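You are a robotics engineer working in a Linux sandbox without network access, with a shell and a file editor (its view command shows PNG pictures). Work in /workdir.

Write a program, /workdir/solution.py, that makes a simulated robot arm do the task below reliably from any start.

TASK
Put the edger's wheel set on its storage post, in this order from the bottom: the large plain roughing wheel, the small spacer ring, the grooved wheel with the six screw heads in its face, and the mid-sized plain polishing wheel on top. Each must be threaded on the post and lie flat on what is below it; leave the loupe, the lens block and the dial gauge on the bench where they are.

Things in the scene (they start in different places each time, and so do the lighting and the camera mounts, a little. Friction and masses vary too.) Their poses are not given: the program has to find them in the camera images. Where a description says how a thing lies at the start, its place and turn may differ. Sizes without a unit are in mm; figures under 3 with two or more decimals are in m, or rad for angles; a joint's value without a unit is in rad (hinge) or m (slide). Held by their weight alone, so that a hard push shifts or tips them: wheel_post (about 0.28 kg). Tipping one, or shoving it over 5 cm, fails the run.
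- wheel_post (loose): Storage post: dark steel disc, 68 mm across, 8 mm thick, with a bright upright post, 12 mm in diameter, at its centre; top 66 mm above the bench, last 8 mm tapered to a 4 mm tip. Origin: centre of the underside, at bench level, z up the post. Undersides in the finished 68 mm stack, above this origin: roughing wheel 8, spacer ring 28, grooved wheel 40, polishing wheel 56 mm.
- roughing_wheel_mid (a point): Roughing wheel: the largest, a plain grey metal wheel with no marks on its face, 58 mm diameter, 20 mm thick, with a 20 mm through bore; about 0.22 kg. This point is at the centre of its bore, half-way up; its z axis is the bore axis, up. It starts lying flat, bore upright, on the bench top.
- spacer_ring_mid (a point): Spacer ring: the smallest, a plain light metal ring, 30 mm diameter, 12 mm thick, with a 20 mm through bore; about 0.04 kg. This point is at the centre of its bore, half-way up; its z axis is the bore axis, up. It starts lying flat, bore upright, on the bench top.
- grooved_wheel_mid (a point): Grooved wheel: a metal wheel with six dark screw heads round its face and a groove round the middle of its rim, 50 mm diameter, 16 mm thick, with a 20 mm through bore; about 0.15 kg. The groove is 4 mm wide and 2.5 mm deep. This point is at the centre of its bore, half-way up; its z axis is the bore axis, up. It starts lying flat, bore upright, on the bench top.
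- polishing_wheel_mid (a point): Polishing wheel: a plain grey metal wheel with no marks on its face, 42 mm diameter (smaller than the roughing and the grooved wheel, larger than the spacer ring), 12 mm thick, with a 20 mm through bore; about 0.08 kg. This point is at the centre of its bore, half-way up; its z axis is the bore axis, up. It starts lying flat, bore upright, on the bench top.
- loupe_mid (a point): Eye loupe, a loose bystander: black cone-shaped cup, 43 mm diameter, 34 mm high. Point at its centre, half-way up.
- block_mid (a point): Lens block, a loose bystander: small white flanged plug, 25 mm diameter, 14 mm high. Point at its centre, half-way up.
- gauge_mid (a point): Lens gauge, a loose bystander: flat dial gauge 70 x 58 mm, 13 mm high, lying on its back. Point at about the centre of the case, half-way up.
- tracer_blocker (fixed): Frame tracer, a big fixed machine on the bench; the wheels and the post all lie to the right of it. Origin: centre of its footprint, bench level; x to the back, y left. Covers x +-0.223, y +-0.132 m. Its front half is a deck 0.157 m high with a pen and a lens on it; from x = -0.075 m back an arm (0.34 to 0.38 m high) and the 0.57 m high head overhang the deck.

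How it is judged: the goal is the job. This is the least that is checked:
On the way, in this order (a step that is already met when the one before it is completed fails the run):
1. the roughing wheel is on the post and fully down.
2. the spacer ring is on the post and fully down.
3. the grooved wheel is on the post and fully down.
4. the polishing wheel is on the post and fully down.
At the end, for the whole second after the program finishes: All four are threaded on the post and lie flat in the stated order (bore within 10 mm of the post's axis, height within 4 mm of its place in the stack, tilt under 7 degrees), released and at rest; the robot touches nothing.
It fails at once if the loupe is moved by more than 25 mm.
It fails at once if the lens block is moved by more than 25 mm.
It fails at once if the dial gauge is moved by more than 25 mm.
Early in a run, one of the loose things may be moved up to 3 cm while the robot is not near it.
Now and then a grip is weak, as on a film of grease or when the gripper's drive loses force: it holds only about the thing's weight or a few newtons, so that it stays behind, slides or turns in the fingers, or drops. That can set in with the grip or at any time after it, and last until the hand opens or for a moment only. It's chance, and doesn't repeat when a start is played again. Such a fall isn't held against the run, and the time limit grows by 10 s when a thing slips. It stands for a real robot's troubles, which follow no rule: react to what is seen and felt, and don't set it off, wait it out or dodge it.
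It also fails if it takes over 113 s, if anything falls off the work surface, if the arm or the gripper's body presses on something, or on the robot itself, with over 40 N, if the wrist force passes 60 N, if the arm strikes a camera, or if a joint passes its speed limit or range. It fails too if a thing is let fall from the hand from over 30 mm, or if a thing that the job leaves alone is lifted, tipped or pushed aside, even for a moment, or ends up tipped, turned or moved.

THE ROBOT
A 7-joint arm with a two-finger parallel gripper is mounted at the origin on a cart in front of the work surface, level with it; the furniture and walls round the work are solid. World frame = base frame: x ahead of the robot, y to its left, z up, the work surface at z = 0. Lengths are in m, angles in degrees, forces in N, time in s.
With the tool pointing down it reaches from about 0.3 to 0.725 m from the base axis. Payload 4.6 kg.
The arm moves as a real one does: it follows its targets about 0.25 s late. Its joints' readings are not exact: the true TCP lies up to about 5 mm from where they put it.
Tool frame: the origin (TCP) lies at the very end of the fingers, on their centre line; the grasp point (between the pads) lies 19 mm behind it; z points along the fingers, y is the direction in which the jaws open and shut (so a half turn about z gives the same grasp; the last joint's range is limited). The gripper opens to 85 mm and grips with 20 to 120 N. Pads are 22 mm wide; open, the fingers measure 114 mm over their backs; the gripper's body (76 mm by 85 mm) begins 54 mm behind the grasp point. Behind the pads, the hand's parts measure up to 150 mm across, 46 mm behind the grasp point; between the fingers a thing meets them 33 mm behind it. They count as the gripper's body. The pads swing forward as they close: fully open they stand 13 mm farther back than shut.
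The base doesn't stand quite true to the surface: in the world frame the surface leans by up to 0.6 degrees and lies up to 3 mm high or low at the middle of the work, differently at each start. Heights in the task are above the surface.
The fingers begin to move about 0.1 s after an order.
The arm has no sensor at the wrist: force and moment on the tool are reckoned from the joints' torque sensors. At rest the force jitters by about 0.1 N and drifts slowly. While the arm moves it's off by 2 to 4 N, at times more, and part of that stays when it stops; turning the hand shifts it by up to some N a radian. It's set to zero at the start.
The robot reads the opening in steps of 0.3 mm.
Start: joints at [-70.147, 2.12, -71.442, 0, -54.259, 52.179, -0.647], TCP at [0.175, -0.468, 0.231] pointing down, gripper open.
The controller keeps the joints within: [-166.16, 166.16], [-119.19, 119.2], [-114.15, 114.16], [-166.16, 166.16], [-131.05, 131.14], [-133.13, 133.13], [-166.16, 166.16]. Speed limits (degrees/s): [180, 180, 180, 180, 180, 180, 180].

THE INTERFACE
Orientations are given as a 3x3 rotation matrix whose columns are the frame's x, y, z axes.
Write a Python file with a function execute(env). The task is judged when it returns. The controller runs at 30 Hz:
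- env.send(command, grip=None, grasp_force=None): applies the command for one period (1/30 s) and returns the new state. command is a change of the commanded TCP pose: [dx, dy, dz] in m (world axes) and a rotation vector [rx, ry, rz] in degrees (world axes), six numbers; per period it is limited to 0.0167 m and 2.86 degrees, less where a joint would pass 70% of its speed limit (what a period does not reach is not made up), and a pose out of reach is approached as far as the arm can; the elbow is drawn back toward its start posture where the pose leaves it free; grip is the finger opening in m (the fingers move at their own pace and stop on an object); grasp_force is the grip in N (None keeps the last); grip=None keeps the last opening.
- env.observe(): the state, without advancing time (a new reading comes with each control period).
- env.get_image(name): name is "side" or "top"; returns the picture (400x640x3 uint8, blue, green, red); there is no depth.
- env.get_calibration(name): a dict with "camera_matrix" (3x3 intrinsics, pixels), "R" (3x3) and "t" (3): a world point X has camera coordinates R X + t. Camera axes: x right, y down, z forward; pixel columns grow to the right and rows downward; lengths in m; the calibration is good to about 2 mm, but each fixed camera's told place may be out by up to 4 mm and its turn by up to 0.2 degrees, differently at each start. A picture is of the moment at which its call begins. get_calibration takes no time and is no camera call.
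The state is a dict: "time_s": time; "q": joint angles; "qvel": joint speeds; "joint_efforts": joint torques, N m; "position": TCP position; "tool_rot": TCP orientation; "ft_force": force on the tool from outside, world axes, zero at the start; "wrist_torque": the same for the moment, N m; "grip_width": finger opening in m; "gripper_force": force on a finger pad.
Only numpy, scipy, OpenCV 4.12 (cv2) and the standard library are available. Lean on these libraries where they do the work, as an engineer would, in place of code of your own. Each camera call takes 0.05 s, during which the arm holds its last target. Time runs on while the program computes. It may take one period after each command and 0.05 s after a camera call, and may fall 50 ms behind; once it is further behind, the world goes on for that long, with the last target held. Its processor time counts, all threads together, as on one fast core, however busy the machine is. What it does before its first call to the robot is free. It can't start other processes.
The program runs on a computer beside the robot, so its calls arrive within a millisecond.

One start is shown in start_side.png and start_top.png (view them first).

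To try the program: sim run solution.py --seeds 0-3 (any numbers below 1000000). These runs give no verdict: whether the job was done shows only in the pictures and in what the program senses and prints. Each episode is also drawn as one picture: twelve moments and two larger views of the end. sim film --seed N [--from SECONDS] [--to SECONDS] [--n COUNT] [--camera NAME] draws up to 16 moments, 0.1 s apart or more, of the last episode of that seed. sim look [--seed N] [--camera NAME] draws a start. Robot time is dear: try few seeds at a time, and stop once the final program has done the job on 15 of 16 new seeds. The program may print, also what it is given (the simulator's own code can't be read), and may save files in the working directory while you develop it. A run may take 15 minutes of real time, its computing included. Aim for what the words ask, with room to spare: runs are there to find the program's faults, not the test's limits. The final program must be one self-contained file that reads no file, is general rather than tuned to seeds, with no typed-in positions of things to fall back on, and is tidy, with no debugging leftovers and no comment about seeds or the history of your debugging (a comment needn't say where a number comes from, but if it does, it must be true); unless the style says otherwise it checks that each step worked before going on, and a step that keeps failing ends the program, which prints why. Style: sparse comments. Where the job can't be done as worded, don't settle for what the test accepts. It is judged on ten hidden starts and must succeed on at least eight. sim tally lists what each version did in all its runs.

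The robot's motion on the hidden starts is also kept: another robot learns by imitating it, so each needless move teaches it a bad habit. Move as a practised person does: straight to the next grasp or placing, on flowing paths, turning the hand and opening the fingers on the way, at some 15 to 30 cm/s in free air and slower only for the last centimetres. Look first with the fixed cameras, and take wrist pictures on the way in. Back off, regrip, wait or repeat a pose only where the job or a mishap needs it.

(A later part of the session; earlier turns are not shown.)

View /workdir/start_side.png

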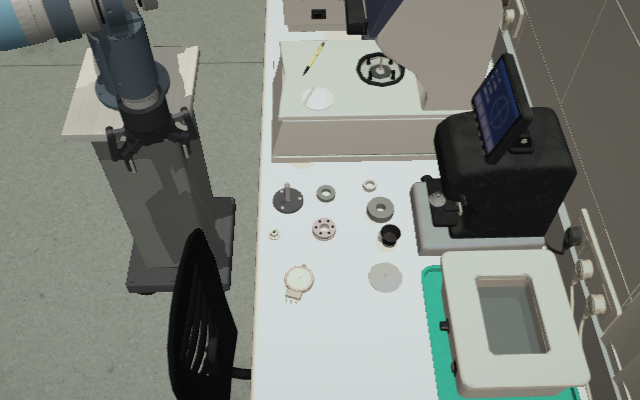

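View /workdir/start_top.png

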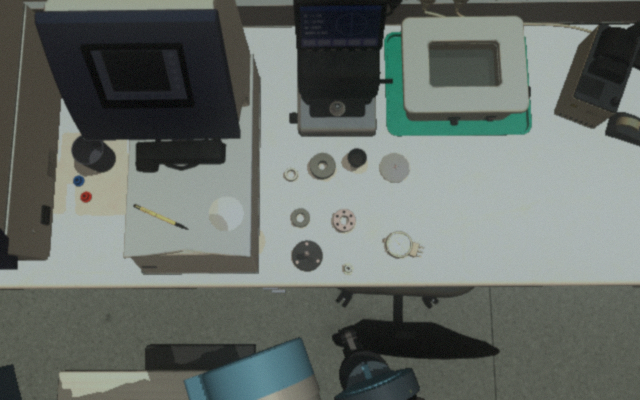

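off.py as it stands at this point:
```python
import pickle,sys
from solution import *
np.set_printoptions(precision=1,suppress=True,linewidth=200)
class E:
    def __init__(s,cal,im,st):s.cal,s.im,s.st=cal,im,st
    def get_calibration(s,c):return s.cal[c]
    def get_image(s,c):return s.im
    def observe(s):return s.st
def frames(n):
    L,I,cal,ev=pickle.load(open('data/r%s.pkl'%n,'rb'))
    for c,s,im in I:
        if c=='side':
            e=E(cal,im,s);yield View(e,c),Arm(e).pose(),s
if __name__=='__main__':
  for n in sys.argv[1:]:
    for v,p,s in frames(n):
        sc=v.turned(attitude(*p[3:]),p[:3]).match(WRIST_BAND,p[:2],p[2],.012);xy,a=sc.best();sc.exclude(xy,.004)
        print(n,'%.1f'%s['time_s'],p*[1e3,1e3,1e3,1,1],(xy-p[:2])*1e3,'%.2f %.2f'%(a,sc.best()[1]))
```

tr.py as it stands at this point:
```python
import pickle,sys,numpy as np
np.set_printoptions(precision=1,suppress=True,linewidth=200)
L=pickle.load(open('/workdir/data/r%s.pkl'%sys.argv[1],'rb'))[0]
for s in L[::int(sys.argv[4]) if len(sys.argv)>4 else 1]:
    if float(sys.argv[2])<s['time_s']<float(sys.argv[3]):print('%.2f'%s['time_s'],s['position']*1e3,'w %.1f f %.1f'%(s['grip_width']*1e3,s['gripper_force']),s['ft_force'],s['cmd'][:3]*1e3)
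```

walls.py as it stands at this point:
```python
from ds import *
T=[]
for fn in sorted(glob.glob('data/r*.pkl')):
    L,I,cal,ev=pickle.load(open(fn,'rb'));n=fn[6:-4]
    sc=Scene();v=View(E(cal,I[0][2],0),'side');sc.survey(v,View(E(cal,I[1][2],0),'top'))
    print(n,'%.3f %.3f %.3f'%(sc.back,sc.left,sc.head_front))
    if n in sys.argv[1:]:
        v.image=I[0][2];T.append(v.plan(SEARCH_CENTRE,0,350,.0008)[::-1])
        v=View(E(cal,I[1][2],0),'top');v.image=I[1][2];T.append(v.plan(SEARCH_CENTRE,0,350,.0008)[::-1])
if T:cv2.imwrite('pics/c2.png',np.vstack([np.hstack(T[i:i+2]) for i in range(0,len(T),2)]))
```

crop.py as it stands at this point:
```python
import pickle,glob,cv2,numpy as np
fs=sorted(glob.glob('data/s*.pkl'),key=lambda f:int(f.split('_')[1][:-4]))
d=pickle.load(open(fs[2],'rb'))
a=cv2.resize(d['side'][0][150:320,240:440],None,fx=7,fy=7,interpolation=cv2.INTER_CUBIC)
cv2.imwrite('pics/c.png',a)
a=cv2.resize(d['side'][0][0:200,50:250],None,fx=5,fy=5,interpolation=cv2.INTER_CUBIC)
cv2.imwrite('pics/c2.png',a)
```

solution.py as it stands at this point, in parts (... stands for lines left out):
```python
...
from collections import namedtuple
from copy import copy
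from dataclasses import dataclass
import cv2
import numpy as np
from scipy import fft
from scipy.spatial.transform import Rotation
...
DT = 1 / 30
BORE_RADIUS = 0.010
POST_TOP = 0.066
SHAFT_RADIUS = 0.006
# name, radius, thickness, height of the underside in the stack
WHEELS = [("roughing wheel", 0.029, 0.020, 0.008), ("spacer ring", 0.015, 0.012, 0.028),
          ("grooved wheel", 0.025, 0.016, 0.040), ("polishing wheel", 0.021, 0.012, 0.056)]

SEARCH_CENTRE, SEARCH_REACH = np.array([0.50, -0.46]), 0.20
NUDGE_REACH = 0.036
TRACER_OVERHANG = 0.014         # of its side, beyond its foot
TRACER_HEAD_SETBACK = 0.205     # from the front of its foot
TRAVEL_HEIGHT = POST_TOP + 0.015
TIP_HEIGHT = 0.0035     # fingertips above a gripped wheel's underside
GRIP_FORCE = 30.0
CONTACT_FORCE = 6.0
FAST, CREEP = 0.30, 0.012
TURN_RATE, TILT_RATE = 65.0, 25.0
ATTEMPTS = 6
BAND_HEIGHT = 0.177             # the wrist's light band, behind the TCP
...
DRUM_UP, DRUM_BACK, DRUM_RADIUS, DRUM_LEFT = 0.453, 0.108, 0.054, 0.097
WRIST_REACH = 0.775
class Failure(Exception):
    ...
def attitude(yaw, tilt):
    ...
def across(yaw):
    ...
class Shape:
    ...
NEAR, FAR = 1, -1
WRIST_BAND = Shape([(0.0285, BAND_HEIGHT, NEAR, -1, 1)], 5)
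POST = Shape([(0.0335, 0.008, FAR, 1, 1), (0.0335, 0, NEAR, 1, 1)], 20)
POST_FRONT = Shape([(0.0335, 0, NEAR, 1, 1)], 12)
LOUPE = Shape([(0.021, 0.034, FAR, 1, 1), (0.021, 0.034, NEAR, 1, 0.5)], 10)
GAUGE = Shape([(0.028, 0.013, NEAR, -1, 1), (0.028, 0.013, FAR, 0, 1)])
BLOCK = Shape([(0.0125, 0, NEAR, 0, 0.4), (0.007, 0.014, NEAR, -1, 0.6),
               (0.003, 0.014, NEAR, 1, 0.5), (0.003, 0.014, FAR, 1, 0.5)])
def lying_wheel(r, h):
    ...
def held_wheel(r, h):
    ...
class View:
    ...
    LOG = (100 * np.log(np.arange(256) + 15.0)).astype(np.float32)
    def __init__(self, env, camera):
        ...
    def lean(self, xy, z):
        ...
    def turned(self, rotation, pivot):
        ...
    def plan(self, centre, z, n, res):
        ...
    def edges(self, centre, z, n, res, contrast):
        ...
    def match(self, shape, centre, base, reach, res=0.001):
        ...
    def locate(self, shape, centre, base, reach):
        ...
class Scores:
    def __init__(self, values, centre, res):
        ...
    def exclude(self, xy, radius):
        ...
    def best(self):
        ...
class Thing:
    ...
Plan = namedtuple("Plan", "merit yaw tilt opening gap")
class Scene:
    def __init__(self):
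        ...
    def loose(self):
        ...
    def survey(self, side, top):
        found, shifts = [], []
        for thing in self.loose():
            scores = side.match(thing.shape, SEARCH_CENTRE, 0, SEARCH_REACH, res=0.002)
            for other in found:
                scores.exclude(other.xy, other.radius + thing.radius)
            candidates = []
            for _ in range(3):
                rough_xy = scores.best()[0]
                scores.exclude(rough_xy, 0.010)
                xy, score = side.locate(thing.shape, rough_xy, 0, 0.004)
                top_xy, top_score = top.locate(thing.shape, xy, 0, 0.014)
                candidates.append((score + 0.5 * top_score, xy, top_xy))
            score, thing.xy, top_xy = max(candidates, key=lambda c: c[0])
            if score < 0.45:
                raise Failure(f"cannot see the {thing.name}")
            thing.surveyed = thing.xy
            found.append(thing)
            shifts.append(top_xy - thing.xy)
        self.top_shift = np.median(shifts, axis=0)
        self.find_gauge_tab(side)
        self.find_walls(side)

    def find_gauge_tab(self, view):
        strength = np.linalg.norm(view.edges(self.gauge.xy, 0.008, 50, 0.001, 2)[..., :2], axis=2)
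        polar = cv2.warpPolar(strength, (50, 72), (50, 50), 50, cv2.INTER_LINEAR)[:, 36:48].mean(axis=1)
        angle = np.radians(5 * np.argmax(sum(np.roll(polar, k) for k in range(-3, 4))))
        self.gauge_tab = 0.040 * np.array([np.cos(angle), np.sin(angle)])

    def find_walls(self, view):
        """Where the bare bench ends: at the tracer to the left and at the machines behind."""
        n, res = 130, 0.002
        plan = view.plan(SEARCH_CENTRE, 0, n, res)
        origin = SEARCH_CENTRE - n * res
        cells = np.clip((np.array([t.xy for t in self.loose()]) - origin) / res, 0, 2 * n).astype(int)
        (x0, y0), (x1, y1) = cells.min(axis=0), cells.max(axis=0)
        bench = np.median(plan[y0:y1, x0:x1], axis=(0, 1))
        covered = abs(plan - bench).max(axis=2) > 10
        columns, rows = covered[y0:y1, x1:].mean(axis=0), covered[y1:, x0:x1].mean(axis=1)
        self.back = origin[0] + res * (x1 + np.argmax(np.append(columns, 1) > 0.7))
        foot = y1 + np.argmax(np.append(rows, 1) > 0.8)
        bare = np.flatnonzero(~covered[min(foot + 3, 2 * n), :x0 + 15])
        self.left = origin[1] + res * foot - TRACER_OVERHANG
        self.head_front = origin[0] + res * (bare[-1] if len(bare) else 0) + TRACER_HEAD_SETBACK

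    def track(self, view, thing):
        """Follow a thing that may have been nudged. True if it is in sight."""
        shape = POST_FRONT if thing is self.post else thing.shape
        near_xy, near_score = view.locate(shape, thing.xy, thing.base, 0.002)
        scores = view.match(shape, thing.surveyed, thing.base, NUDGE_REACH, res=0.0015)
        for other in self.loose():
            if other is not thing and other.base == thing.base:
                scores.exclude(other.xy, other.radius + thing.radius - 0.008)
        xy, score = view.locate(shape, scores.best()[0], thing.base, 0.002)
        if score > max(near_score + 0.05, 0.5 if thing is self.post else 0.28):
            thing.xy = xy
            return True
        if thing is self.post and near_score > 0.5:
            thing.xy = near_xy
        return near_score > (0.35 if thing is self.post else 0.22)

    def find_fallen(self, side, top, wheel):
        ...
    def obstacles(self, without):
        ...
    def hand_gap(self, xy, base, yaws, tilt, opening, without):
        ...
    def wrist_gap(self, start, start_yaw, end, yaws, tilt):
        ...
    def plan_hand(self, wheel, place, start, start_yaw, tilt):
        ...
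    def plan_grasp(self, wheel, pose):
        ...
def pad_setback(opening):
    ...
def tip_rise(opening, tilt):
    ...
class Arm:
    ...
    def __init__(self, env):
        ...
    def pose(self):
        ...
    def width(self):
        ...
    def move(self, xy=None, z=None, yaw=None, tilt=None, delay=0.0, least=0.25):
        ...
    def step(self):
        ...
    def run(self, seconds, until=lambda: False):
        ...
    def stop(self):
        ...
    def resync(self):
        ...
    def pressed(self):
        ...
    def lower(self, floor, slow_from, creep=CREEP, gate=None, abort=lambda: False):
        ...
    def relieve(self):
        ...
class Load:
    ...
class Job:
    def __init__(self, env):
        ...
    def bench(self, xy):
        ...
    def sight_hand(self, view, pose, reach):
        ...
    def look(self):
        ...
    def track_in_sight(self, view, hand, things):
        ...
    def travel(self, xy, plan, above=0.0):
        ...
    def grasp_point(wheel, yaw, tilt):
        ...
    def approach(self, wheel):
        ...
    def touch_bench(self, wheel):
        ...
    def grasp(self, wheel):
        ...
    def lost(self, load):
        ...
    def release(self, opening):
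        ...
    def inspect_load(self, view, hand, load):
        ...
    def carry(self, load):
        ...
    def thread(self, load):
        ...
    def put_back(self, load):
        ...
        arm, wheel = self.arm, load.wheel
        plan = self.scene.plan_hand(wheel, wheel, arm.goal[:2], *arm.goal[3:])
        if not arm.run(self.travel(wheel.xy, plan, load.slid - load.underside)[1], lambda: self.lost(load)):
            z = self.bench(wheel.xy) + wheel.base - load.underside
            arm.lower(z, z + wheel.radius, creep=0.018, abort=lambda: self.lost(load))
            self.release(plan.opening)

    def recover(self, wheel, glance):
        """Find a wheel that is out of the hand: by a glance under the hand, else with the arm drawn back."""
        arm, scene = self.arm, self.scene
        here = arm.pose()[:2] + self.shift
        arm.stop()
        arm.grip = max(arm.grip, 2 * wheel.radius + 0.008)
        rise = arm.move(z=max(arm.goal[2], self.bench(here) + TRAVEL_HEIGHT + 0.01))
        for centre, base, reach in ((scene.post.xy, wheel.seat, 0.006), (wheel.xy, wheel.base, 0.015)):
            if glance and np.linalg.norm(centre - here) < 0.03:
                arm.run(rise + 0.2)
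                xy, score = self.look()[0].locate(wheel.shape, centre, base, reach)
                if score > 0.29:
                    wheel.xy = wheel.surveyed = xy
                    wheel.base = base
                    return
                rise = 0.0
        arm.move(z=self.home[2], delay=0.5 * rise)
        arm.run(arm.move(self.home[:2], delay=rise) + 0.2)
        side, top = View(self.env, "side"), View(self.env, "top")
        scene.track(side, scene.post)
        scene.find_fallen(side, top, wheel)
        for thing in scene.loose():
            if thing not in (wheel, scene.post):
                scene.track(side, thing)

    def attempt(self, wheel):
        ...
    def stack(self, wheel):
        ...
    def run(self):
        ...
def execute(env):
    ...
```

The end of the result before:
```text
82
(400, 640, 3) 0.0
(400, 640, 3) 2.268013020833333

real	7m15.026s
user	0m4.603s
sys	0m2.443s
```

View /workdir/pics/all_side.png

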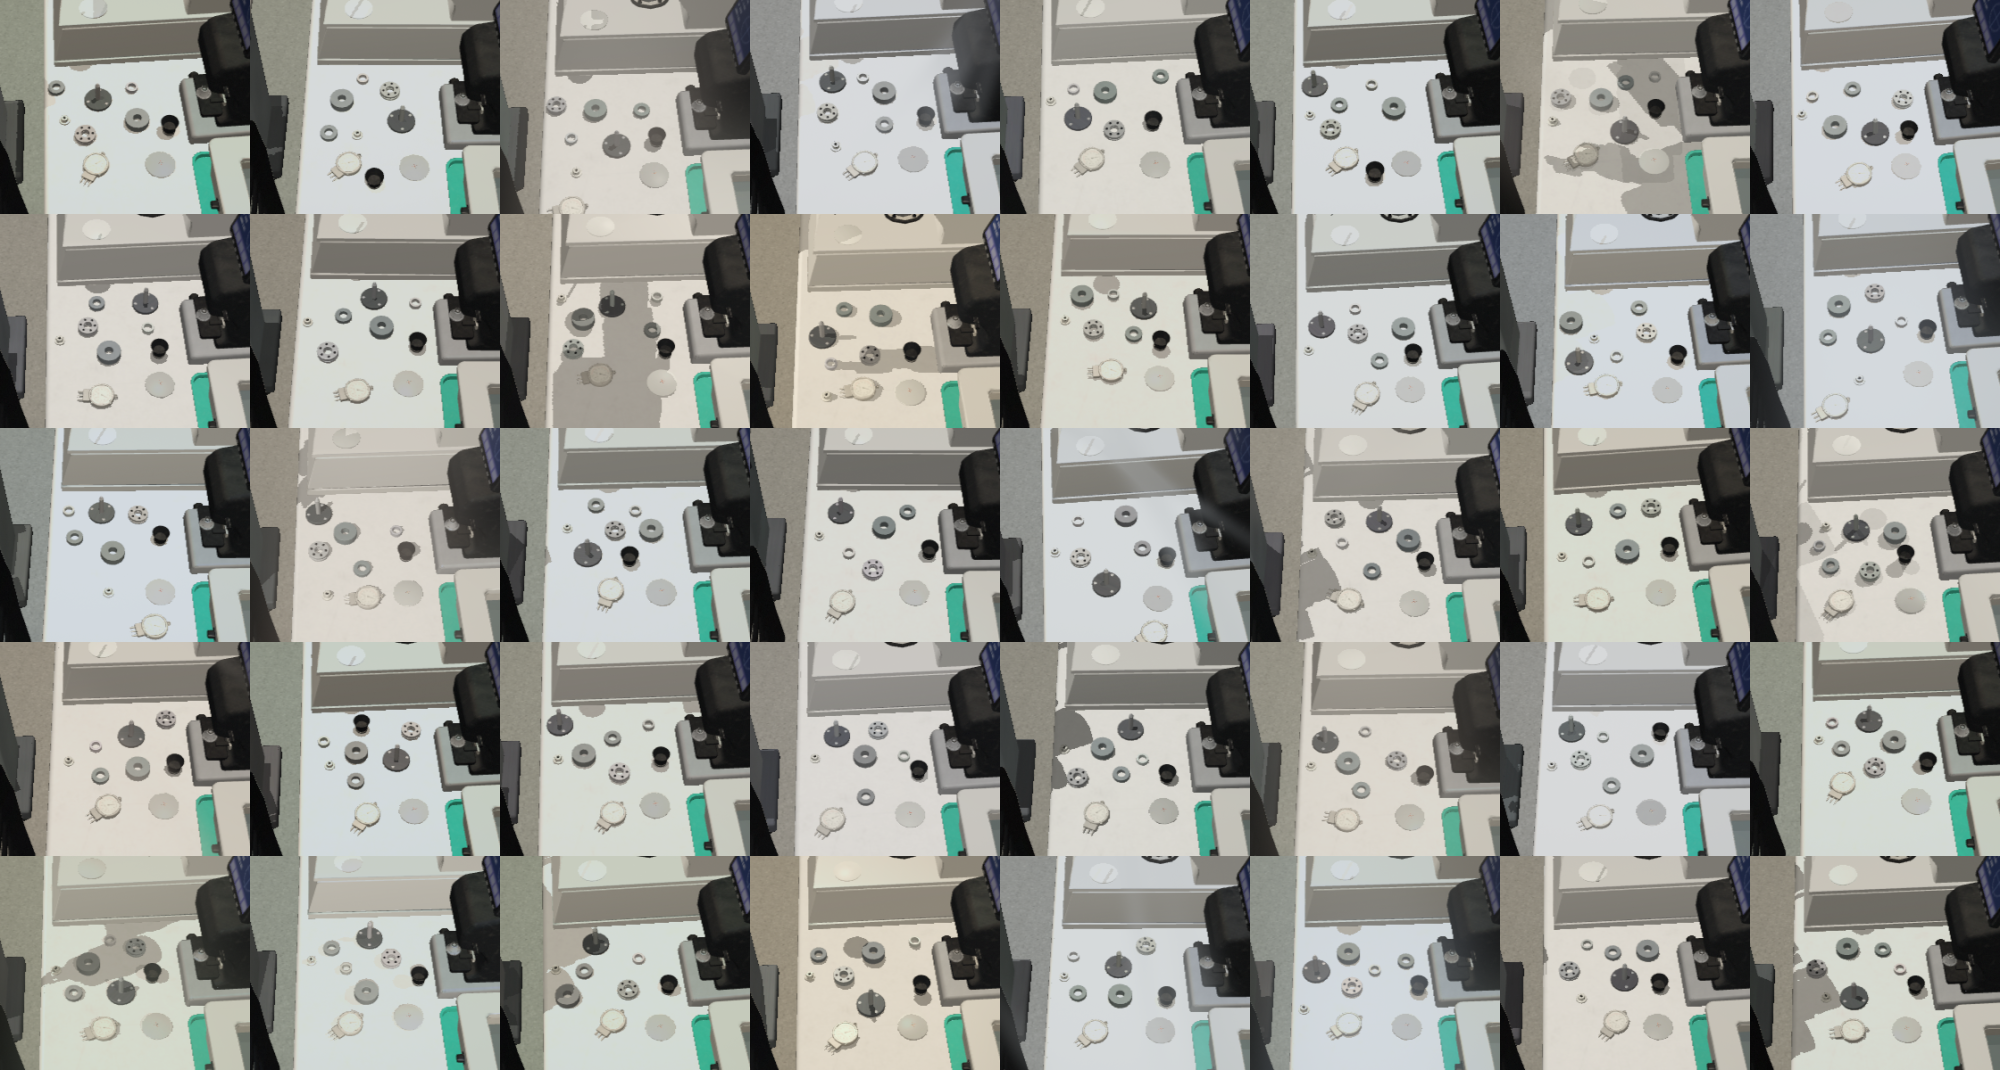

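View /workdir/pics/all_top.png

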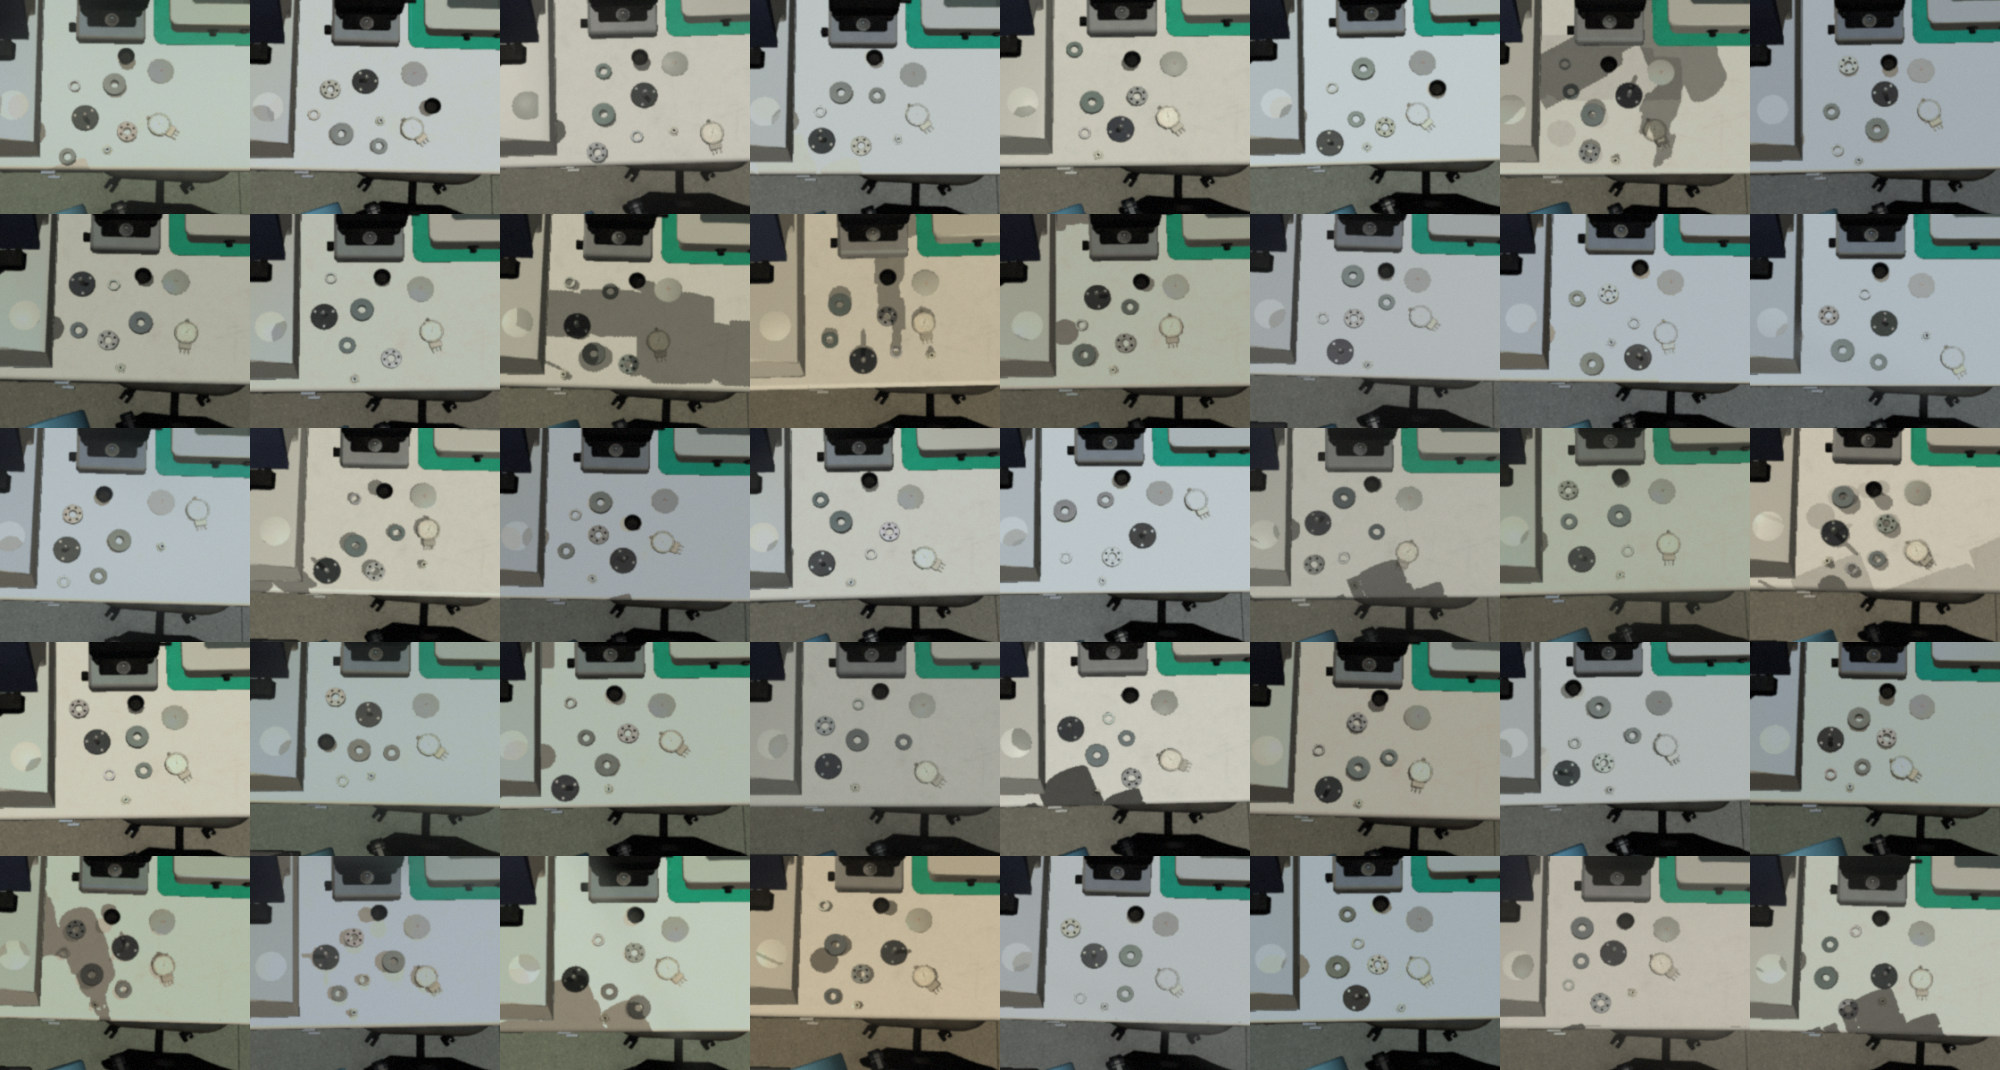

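```bash
cd /workdir; python3 - <<'E'
s=open('solution.py').read()
def rep(a,b):
    global s
    assert a in s,a
    s=s.replace(a,b)
def between(a,b,new):
    global s
    i=s.index(a);j=s.index(b,i);s=s[:i]+new+s[j:]
between("TRACER_OVERHANG","TRAVEL_HEIGHT =","TRACER_HEAD_HEIGHT = 0.36    # of the lower edge of its front panel\n")
rep("np.array([0.50, -0.46]), 0.20","np.array([0.50, -0.48]), 0.22")
rep("        self.find_walls(side)\n","        self.find_tracer(top)\n        self.find_back(side)\n")
between("    def find_walls","    def track(",'''    def find_tracer(self, top):
        """The front right corner of the tracer's head, from its dark blue front panel."""
        n, res = 100, 0.0015
        centre = SEARCH_CENTRE + [0.08, 0.28]
        plan = cv2.GaussianBlur(top.plan(centre, TRACER_HEAD_HEIGHT, n, res), (0, 0), 1)
        brightness, blueness = plan.mean(axis=2), plan[..., 0] - plan[..., 2]
        deck = brightness > np.percentile(brightness, 80)
        panel = (blueness > np.median(blueness[deck]) / 2 + 12) & (brightness < np.median(brightness[deck]) - 70)
        panel = cv2.morphologyEx(panel.astype(np.uint8), cv2.MORPH_OPEN, np.ones((5, 5), np.uint8))
        _, labels, stats, _ = cv2.connectedComponentsWithStats(panel)
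        areas = stats[1:, cv2.CC_STAT_AREA]
        if not len(areas) or areas.max() * res ** 2 < 0.01:
            raise Failure("cannot see the frame tracer")
        panel = labels == 1 + np.argmax(areas)
        front = int(np.median(np.argmax(panel[panel.any(axis=1)], axis=1)))
        side = np.median(np.argmax(panel[:, front + 3:front + 10], axis=0))
        self.head_front, self.left = centre + res * (np.array([front, side]) - n) - self.top_shift

    def find_back(self, side):
        """Where the bare bench ends at the machines behind the things."""
        n, res = 130, 0.002
        origin = SEARCH_CENTRE - n * res
        things = self.loose()
        cells = np.clip((np.array([t.xy for t in things]) - origin) / res, 0, 2 * n).astype(int)
        strip = side.plan(SEARCH_CENTRE, 0, n, res)[cells[:, 1].min():cells[:, 1].max()]
        first = min(int((max(t.xy[0] + t.radius for t in things) - origin[0]) / res) - 3, 2 * n - 10)
        drop = (strip[:, first:-4] - strip[:, first + 4:]).max(axis=2)
        self.back = origin[0] + res * (first + 2 + np.argmax(np.mean(drop > 15, axis=0) > 0.55))

''')
rep("def recover(self, wheel, glance):","def recover(self, wheel, glance):")
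rep('''        for centre, base, reach in ((scene.post.xy, wheel.seat, 0.006), (wheel.xy, wheel.base, 0.015)):
''','''        for centre, base, reach, enough in ((scene.post.xy, wheel.seat, 0.005, 0.22), (wheel.xy, wheel.base, 0.015, 0.29)):
''');rep("if score > 0.29:","if score > enough:")
open('solution.py','w').write(s)
E
cat > reg.py <<'E'
import cv2,pickle,numpy as np
from off import *
sift=cv2.SIFT_create(contrastThreshold=.01);out={}
refs=[pickle.load(open('data/r%s.pkl'%n,'rb')) for n in(1261,1659,1661,1765,1771,2049)]
def feat(im,c):
    g=cv2.resize(cv2.cvtColor(im,6),None,fx=2,fy=2,interpolation=cv2.INTER_CUBIC);m=np.zeros_like(g)
    if c=='side':m[160:,440:1100]=1
    else:m[120:620,200:1150]=1
    k,d=sift.detectAndCompute(cv2.createCLAHE(3).apply(g),m);return np.array([p.pt for p in k])/2,d
for j,c in enumerate(('side','top')):
    R=[feat(r[1][j][2],c) for r in refs]
    for s in range(100,140):
        im=cv2.imread('looks/%d_%s.png'%(s,c));p,d=feat(im,c);best=None
        for r,(q,e) in zip(refs,R):
            m=[a for a,b in cv2.BFMatcher().knnMatch(e,d,2) if a.distance<.8*b.distance]
            H,inl=cv2.findHomography(q[[a.queryIdx for a in m]],p[[a.trainIdx for a in m]],cv2.RANSAC,1.0)
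            if best is None or inl.sum()>best[0]:best=(inl.sum(),dict(r[2][c],camera_matrix=H@r[2][c]['camera_matrix']))
        out.setdefault(s,{})[c]=(im,best[1])
pickle.dump(out,open('looks/all.pkl','wb'))
E
python3 reg.py; cat > t2.py <<'E'
from off import *
T=[]
for s,d in pickle.load(open('looks/all.pkl','rb')).items():
    a,b=[View(E({c:d[c][1]},d[c][0],0),c) for c in('side','top')];sc=Scene()
    try:sc.survey(a,b)
    except Failure as e:print(s,e)
    else:
        pl=[sc.plan_grasp(w,np.r_[sc.post.xy,0,0,0]) for w in sc.wheels]
        print(s,'%.3f %.3f %.3f'%(sc.back,sc.left,sc.head_front),sc.top_shift*1e3,np.array([a.locate(t.shape,t.xy,0,.002)[1] for t in sc.loose()])*100//1,[(int(p.yaw),int(p.tilt),round(p.gap*1e3)) for p in pl])
    a.image=d['side'][0];t=a.plan(SEARCH_CENTRE,.012,140,.0016).copy()
    for k,o in enumerate(sc.loose()):
        if o.xy is not None:
            c=tuple(((o.xy-SEARCH_CENTRE)/.0016+140).round().astype(int).tolist());cv2.circle(t,c,int(o.radius/.0016)+4,[(0,0,255),(0,200,0),(255,0,0),(0,200,255),(255,0,255),(255,255,0),(0,100,200),(0,0,0)][k],1)
    if sc.gauge_tab is not None:cv2.circle(t,((sc.gauge.xy+sc.gauge_tab-SEARCH_CENTRE)/.0016+140).astype(int).tolist(),11,(0,100,200),1)
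    t=t[::-1,20:260].copy();cv2.putText(t,str(s),(5,15),0,.5,(0,0,255),1);T.append(t)
cv2.imwrite('pics/c.png',np.vstack([np.hstack(T[i:i+8]) for i in range(0,40,8)]))
E
python3 t2.py; python3 walls.py
```

View /workdir/pics/c.png

```text
100 cannot see the frame tracer
101 0.664 -0.264 0.559 [ 3.3 -6. ] [51. 62. 53. 62. 70. 51. 52. 66.] [(0, 0, 39), (0, 4, 9), (-18, 4, 12), (0, 0, 13)]
102 0.654 -0.266 0.547 [ 7.2 -3.4] [40. 60. 48. 60. 63. 44. 58. 66.] [(0, 0, 21), (0, 0, 32), (0, 0, 21), (0, 4, 12)]
103 0.662 -0.260 0.563 [-1.2 -8.6] [49. 61. 55. 60. 62. 43. 48. 60.] [(0, 0, 13), (-24, 0, 5), (0, 0, 54), (0, 0, 31)]
104 0.662 -0.264 0.563 [2.  1.4] [49. 57. 50. 54. 65. 51. 56. 59.] [(0, 0, 13), (0, 0, 12), (0, 0, 13), (-48, 18, -6)]
105 0.654 -0.268 0.557 [ 7.9 -2.2] [46. 57. 54. 59. 64. 44. 47. 65.] [(0, 0, 15), (0, 0, 28), (0, 0, 23), (0, 0, 19)]
106 0.664 -0.261 0.564 [ 4.2 -3.5] [43. 60. 57. 53. 68. 58. 45. 63.] [(0, 0, 21), (-39, 12, 2), (0, 0, 21), (0, 0, 15)]
107 0.660 -0.268 0.564 [1.4 6.3] [48. 55. 50. 57. 64. 44. 49. 62.] [(9, 0, 11), (0, 0, 30), (-45, 6, 11), (0, 0, 38)]
108 0.664 -0.266 0.564 [ 0.9 -0. ] [48. 65. 57. 63. 65. 46. 50. 64.] [(0, 10, 19), (-6, 12, 13), (0, 10, 16), (0, 12, 19)]
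109 0.666 -0.263 0.560 [ 5.1 -4.9] [53. 67. 57. 61. 67. 50. 54. 64.] [(0, 0, 20), (-54, 14, 10), (0, 0, 45), (0, 0, 23)]
110 0.654 -0.268 0.556 [ 6.4 -1.5] [45. 47. 48. 45. 65. 45. 44. 59.] [(-9, 0, 11), (-18, 14, 12), (0, 0, 33), (0, 2, 20)]
111 0.670 -0.264 0.556 [-1.8 -7.9] [49. 56. 39. 53. 69. 48. 63. 61.] [(-30, 2, 12), (0, 0, 31), (0, 0, 29), (0, 0, 20)]
112 0.662 -0.266 0.562 [ 0.  -4.5] [45. 58. 55. 57. 66. 53. 58. 63.] [(0, 4, 13), (0, 6, 13), (0, 4, 19), (6, 4, 10)]
113 0.664 -0.268 0.566 [-7.2  2. ] [48. 58. 52. 57. 64. 45. 40. 68.] [(0, 4, 14), (0, 0, 20), (0, 0, 11), (0, 0, 14)]
114 0.664 -0.267 0.560 [ 2.2 -2. ] [49. 66. 56. 64. 66. 45. 51. 60.] [(0, 0, 25), (0, 0, 13), (0, 0, 19), (0, 0, 12)]
115 0.660 -0.270 0.563 [-2.6 -0.8] [39. 56. 54. 58. 64. 41. 39. 69.] [(0, 0, 20), (0, 0, 13), (0, 0, 20), (0, 0, 22)]
116 0.656 -0.248 0.558 [2.1 3. ] [44. 57. 50. 60. 66. 46. 51. 63.] [(0, 0, 35), (21, 0, 11), (-3, 4, 10), (0, 0, 33)]
117 0.656 -0.269 0.552 [2.7 9.4] [39. 48. 48. 45. 62. 50. 55. 56.] [(0, 0, 17), (0, 4, 13), (0, 0, 14), (0, 0, 38)]
118 0.664 -0.265 0.558 [-3.1 -5.3] [53. 61. 58. 62. 66. 49. 51. 62.] [(-21, 2, 10), (-3, 8, 12), (-3, 0, 10), (0, 0, 13)]
119 0.660 -0.273 0.560 [2.  3.8] [48. 57. 57. 55. 64. 45. 46. 67.] [(0, 0, 19), (0, 0, 17), (0, 0, 24), (-3, 12, 13)]
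120 0.664 -0.265 0.565 [-7.7 -1.5] [49. 53. 51. 55. 59. 43. 38. 62.] [(0, 0, 17), (0, 0, 18), (9, 0, 12), (0, 0, 11)]
121 0.662 -0.266 0.562 [ 1.9 -4.6] [48. 57. 55. 58. 67. 41. 50. 43.] [(0, 6, 13), (0, 0, 26), (0, 0, 16), (0, 0, 31)]
122 0.662 -0.222 0.566 [ 2.3 -4.9] [52. 61. 56. 60. 63. 45. 57. 68.] [(0, 0, 24), (0, 0, 12), (-6, 6, 12), (0, 0, 13)]
123 0.662 -0.260 0.562 [ -0.2 -10.2] [46. 54. 53. 54. 63. 51. 52. 62.] [(-9, 4, 10), (0, 0, 25), (0, 0, 20), (0, 0, 25)]
124 0.662 -0.271 0.558 [3.7 3.9] [45. 65. 55. 63. 68. 52. 50. 65.] [(0, 0, 14), (0, 0, 14), (-45, 14, 4), (0, 0, 17)]
125 cannot see the frame tracer
126 0.658 -0.262 0.559 [ 0.3 -3.9] [50. 62. 57. 63. 67. 49. 46. 67.] [(-30, 0, 11), (-6, 12, 13), (0, 0, 28), (0, 0, 18)]
127 0.662 -0.262 0.556 [-2.7 -8.1] [48. 57. 54. 56. 68. 56. 53. 59.] [(0, 0, 29), (0, 4, 16), (0, 0, 17), (0, 0, 24)]
128 0.662 -0.274 0.559 [1.2 1.8] [46. 55. 52. 56. 64. 47. 50. 46.] [(0, 0, 22), (-21, 2, 12), (0, 0, 36), (0, 0, 18)]
129 0.660 -0.276 0.562 [1.7 5.9] [41. 57. 53. 57. 65. 55. 59. 62.] [(0, 0, 25), (0, 0, 14), (0, 0, 15), (0, 0, 35)]
130 0.654 -0.269 0.553 [ 9.4 -3.1] [47. 55. 51. 58. 64. 48. 44. 67.] [(0, 2, 18), (12, 0, 10), (3, 0, 10), (0, 0, 41)]
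131 0.662 -0.265 0.566 [-1.2 -2.1] [48. 53. 52. 56. 64. 48. 44. 65.] [(0, 0, 15), (0, 0, 14), (-3, 0, 10), (3, 0, 10)]
132 0.662 -0.269 0.561 [ 2.4 -1.3] [44. 55. 50. 56. 64. 52. 53. 48.] [(0, 0, 14), (15, 4, 9), (6, 10, 11), (0, 0, 34)]
133 0.664 -0.199 0.571 [-1.  -5.8] [43. 53. 47. 58. 67. 52. 40. 46.] [(0, 0, 41), (0, 0, 32), (0, 0, 28), (0, 0, 13)]
134 0.664 -0.266 0.561 [-5.5 -2. ] [50. 56. 53. 57. 62. 49. 50. 53.] [(0, 0, 40), (-9, 4, 12), (0, 0, 24), (0, 0, 11)]
135 0.666 -0.257 0.565 [-1.8 -9.4] [46. 56. 59. 61. 66. 44. 44. 64.] [(0, 0, 32), (-42, 12, 3), (0, 0, 23), (0, 0, 40)]
136 0.654 -0.266 0.550 [ 4.  -1.1] [44. 54. 51. 55. 63. 41. 48. 62.] [(0, 0, 26), (0, 0, 35), (-6, 12, 14), (0, 0, 26)]
137 0.654 -0.266 0.557 [ 6.1 -3. ] [41. 57. 58. 58. 63. 48. 42. 68.] [(-3, 0, 12), (0, 0, 17), (0, 0, 23), (-36, 6, 10)]
138 0.660 -0.252 0.563 [2.1 5.7] [49. 56. 51. 57. 65. 50. 52. 62.] [(-3, 6, 12), (0, 0, 11), (0, 0, 52), (0, 0, 12)]
139 0.662 -0.272 0.555 [0.6 2.9] [49. 54. 47. 56. 67. 44. 53. 59.] [(0, 0, 18), (-6, 4, 12), (0, 0, 28), (-15, 8, 12)]
1261 0.660 -0.273 0.564
1445 0.658 -0.267 0.558
1446 0.662 -0.267 0.562
1659 0.658 -0.267 0.558
1661 0.662 -0.267 0.562
1765 0.660 -0.274 0.558
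1766 0.658 -0.268 0.561
1768 0.658 -0.268 0.561
1771 0.664 -0.262 0.566
1821 0.658 -0.269 0.554
Traceback (most recent call last):
  File "/workdir/walls.py", line 5, in <module>
    sc=Scene();v=View(E(cal,I[0][2],0),'side');sc.survey(v,View(E(cal,I[1][2],0),'top'))
                                               ~~~~~~~~~^^^^^^^^^^^^^^^^^^^^^^^^^^^^^^^^
  File "/workdir/solution.py", line 232, in survey
    self.find_tracer(top)
    ~~~~~~~~~~~~~~~~^^^^^
  File "/workdir/solution.py", line 253, in find_tracer
    raise Failure("cannot see the frame tracer")
solution.Failure: cannot see the frame tracer
```

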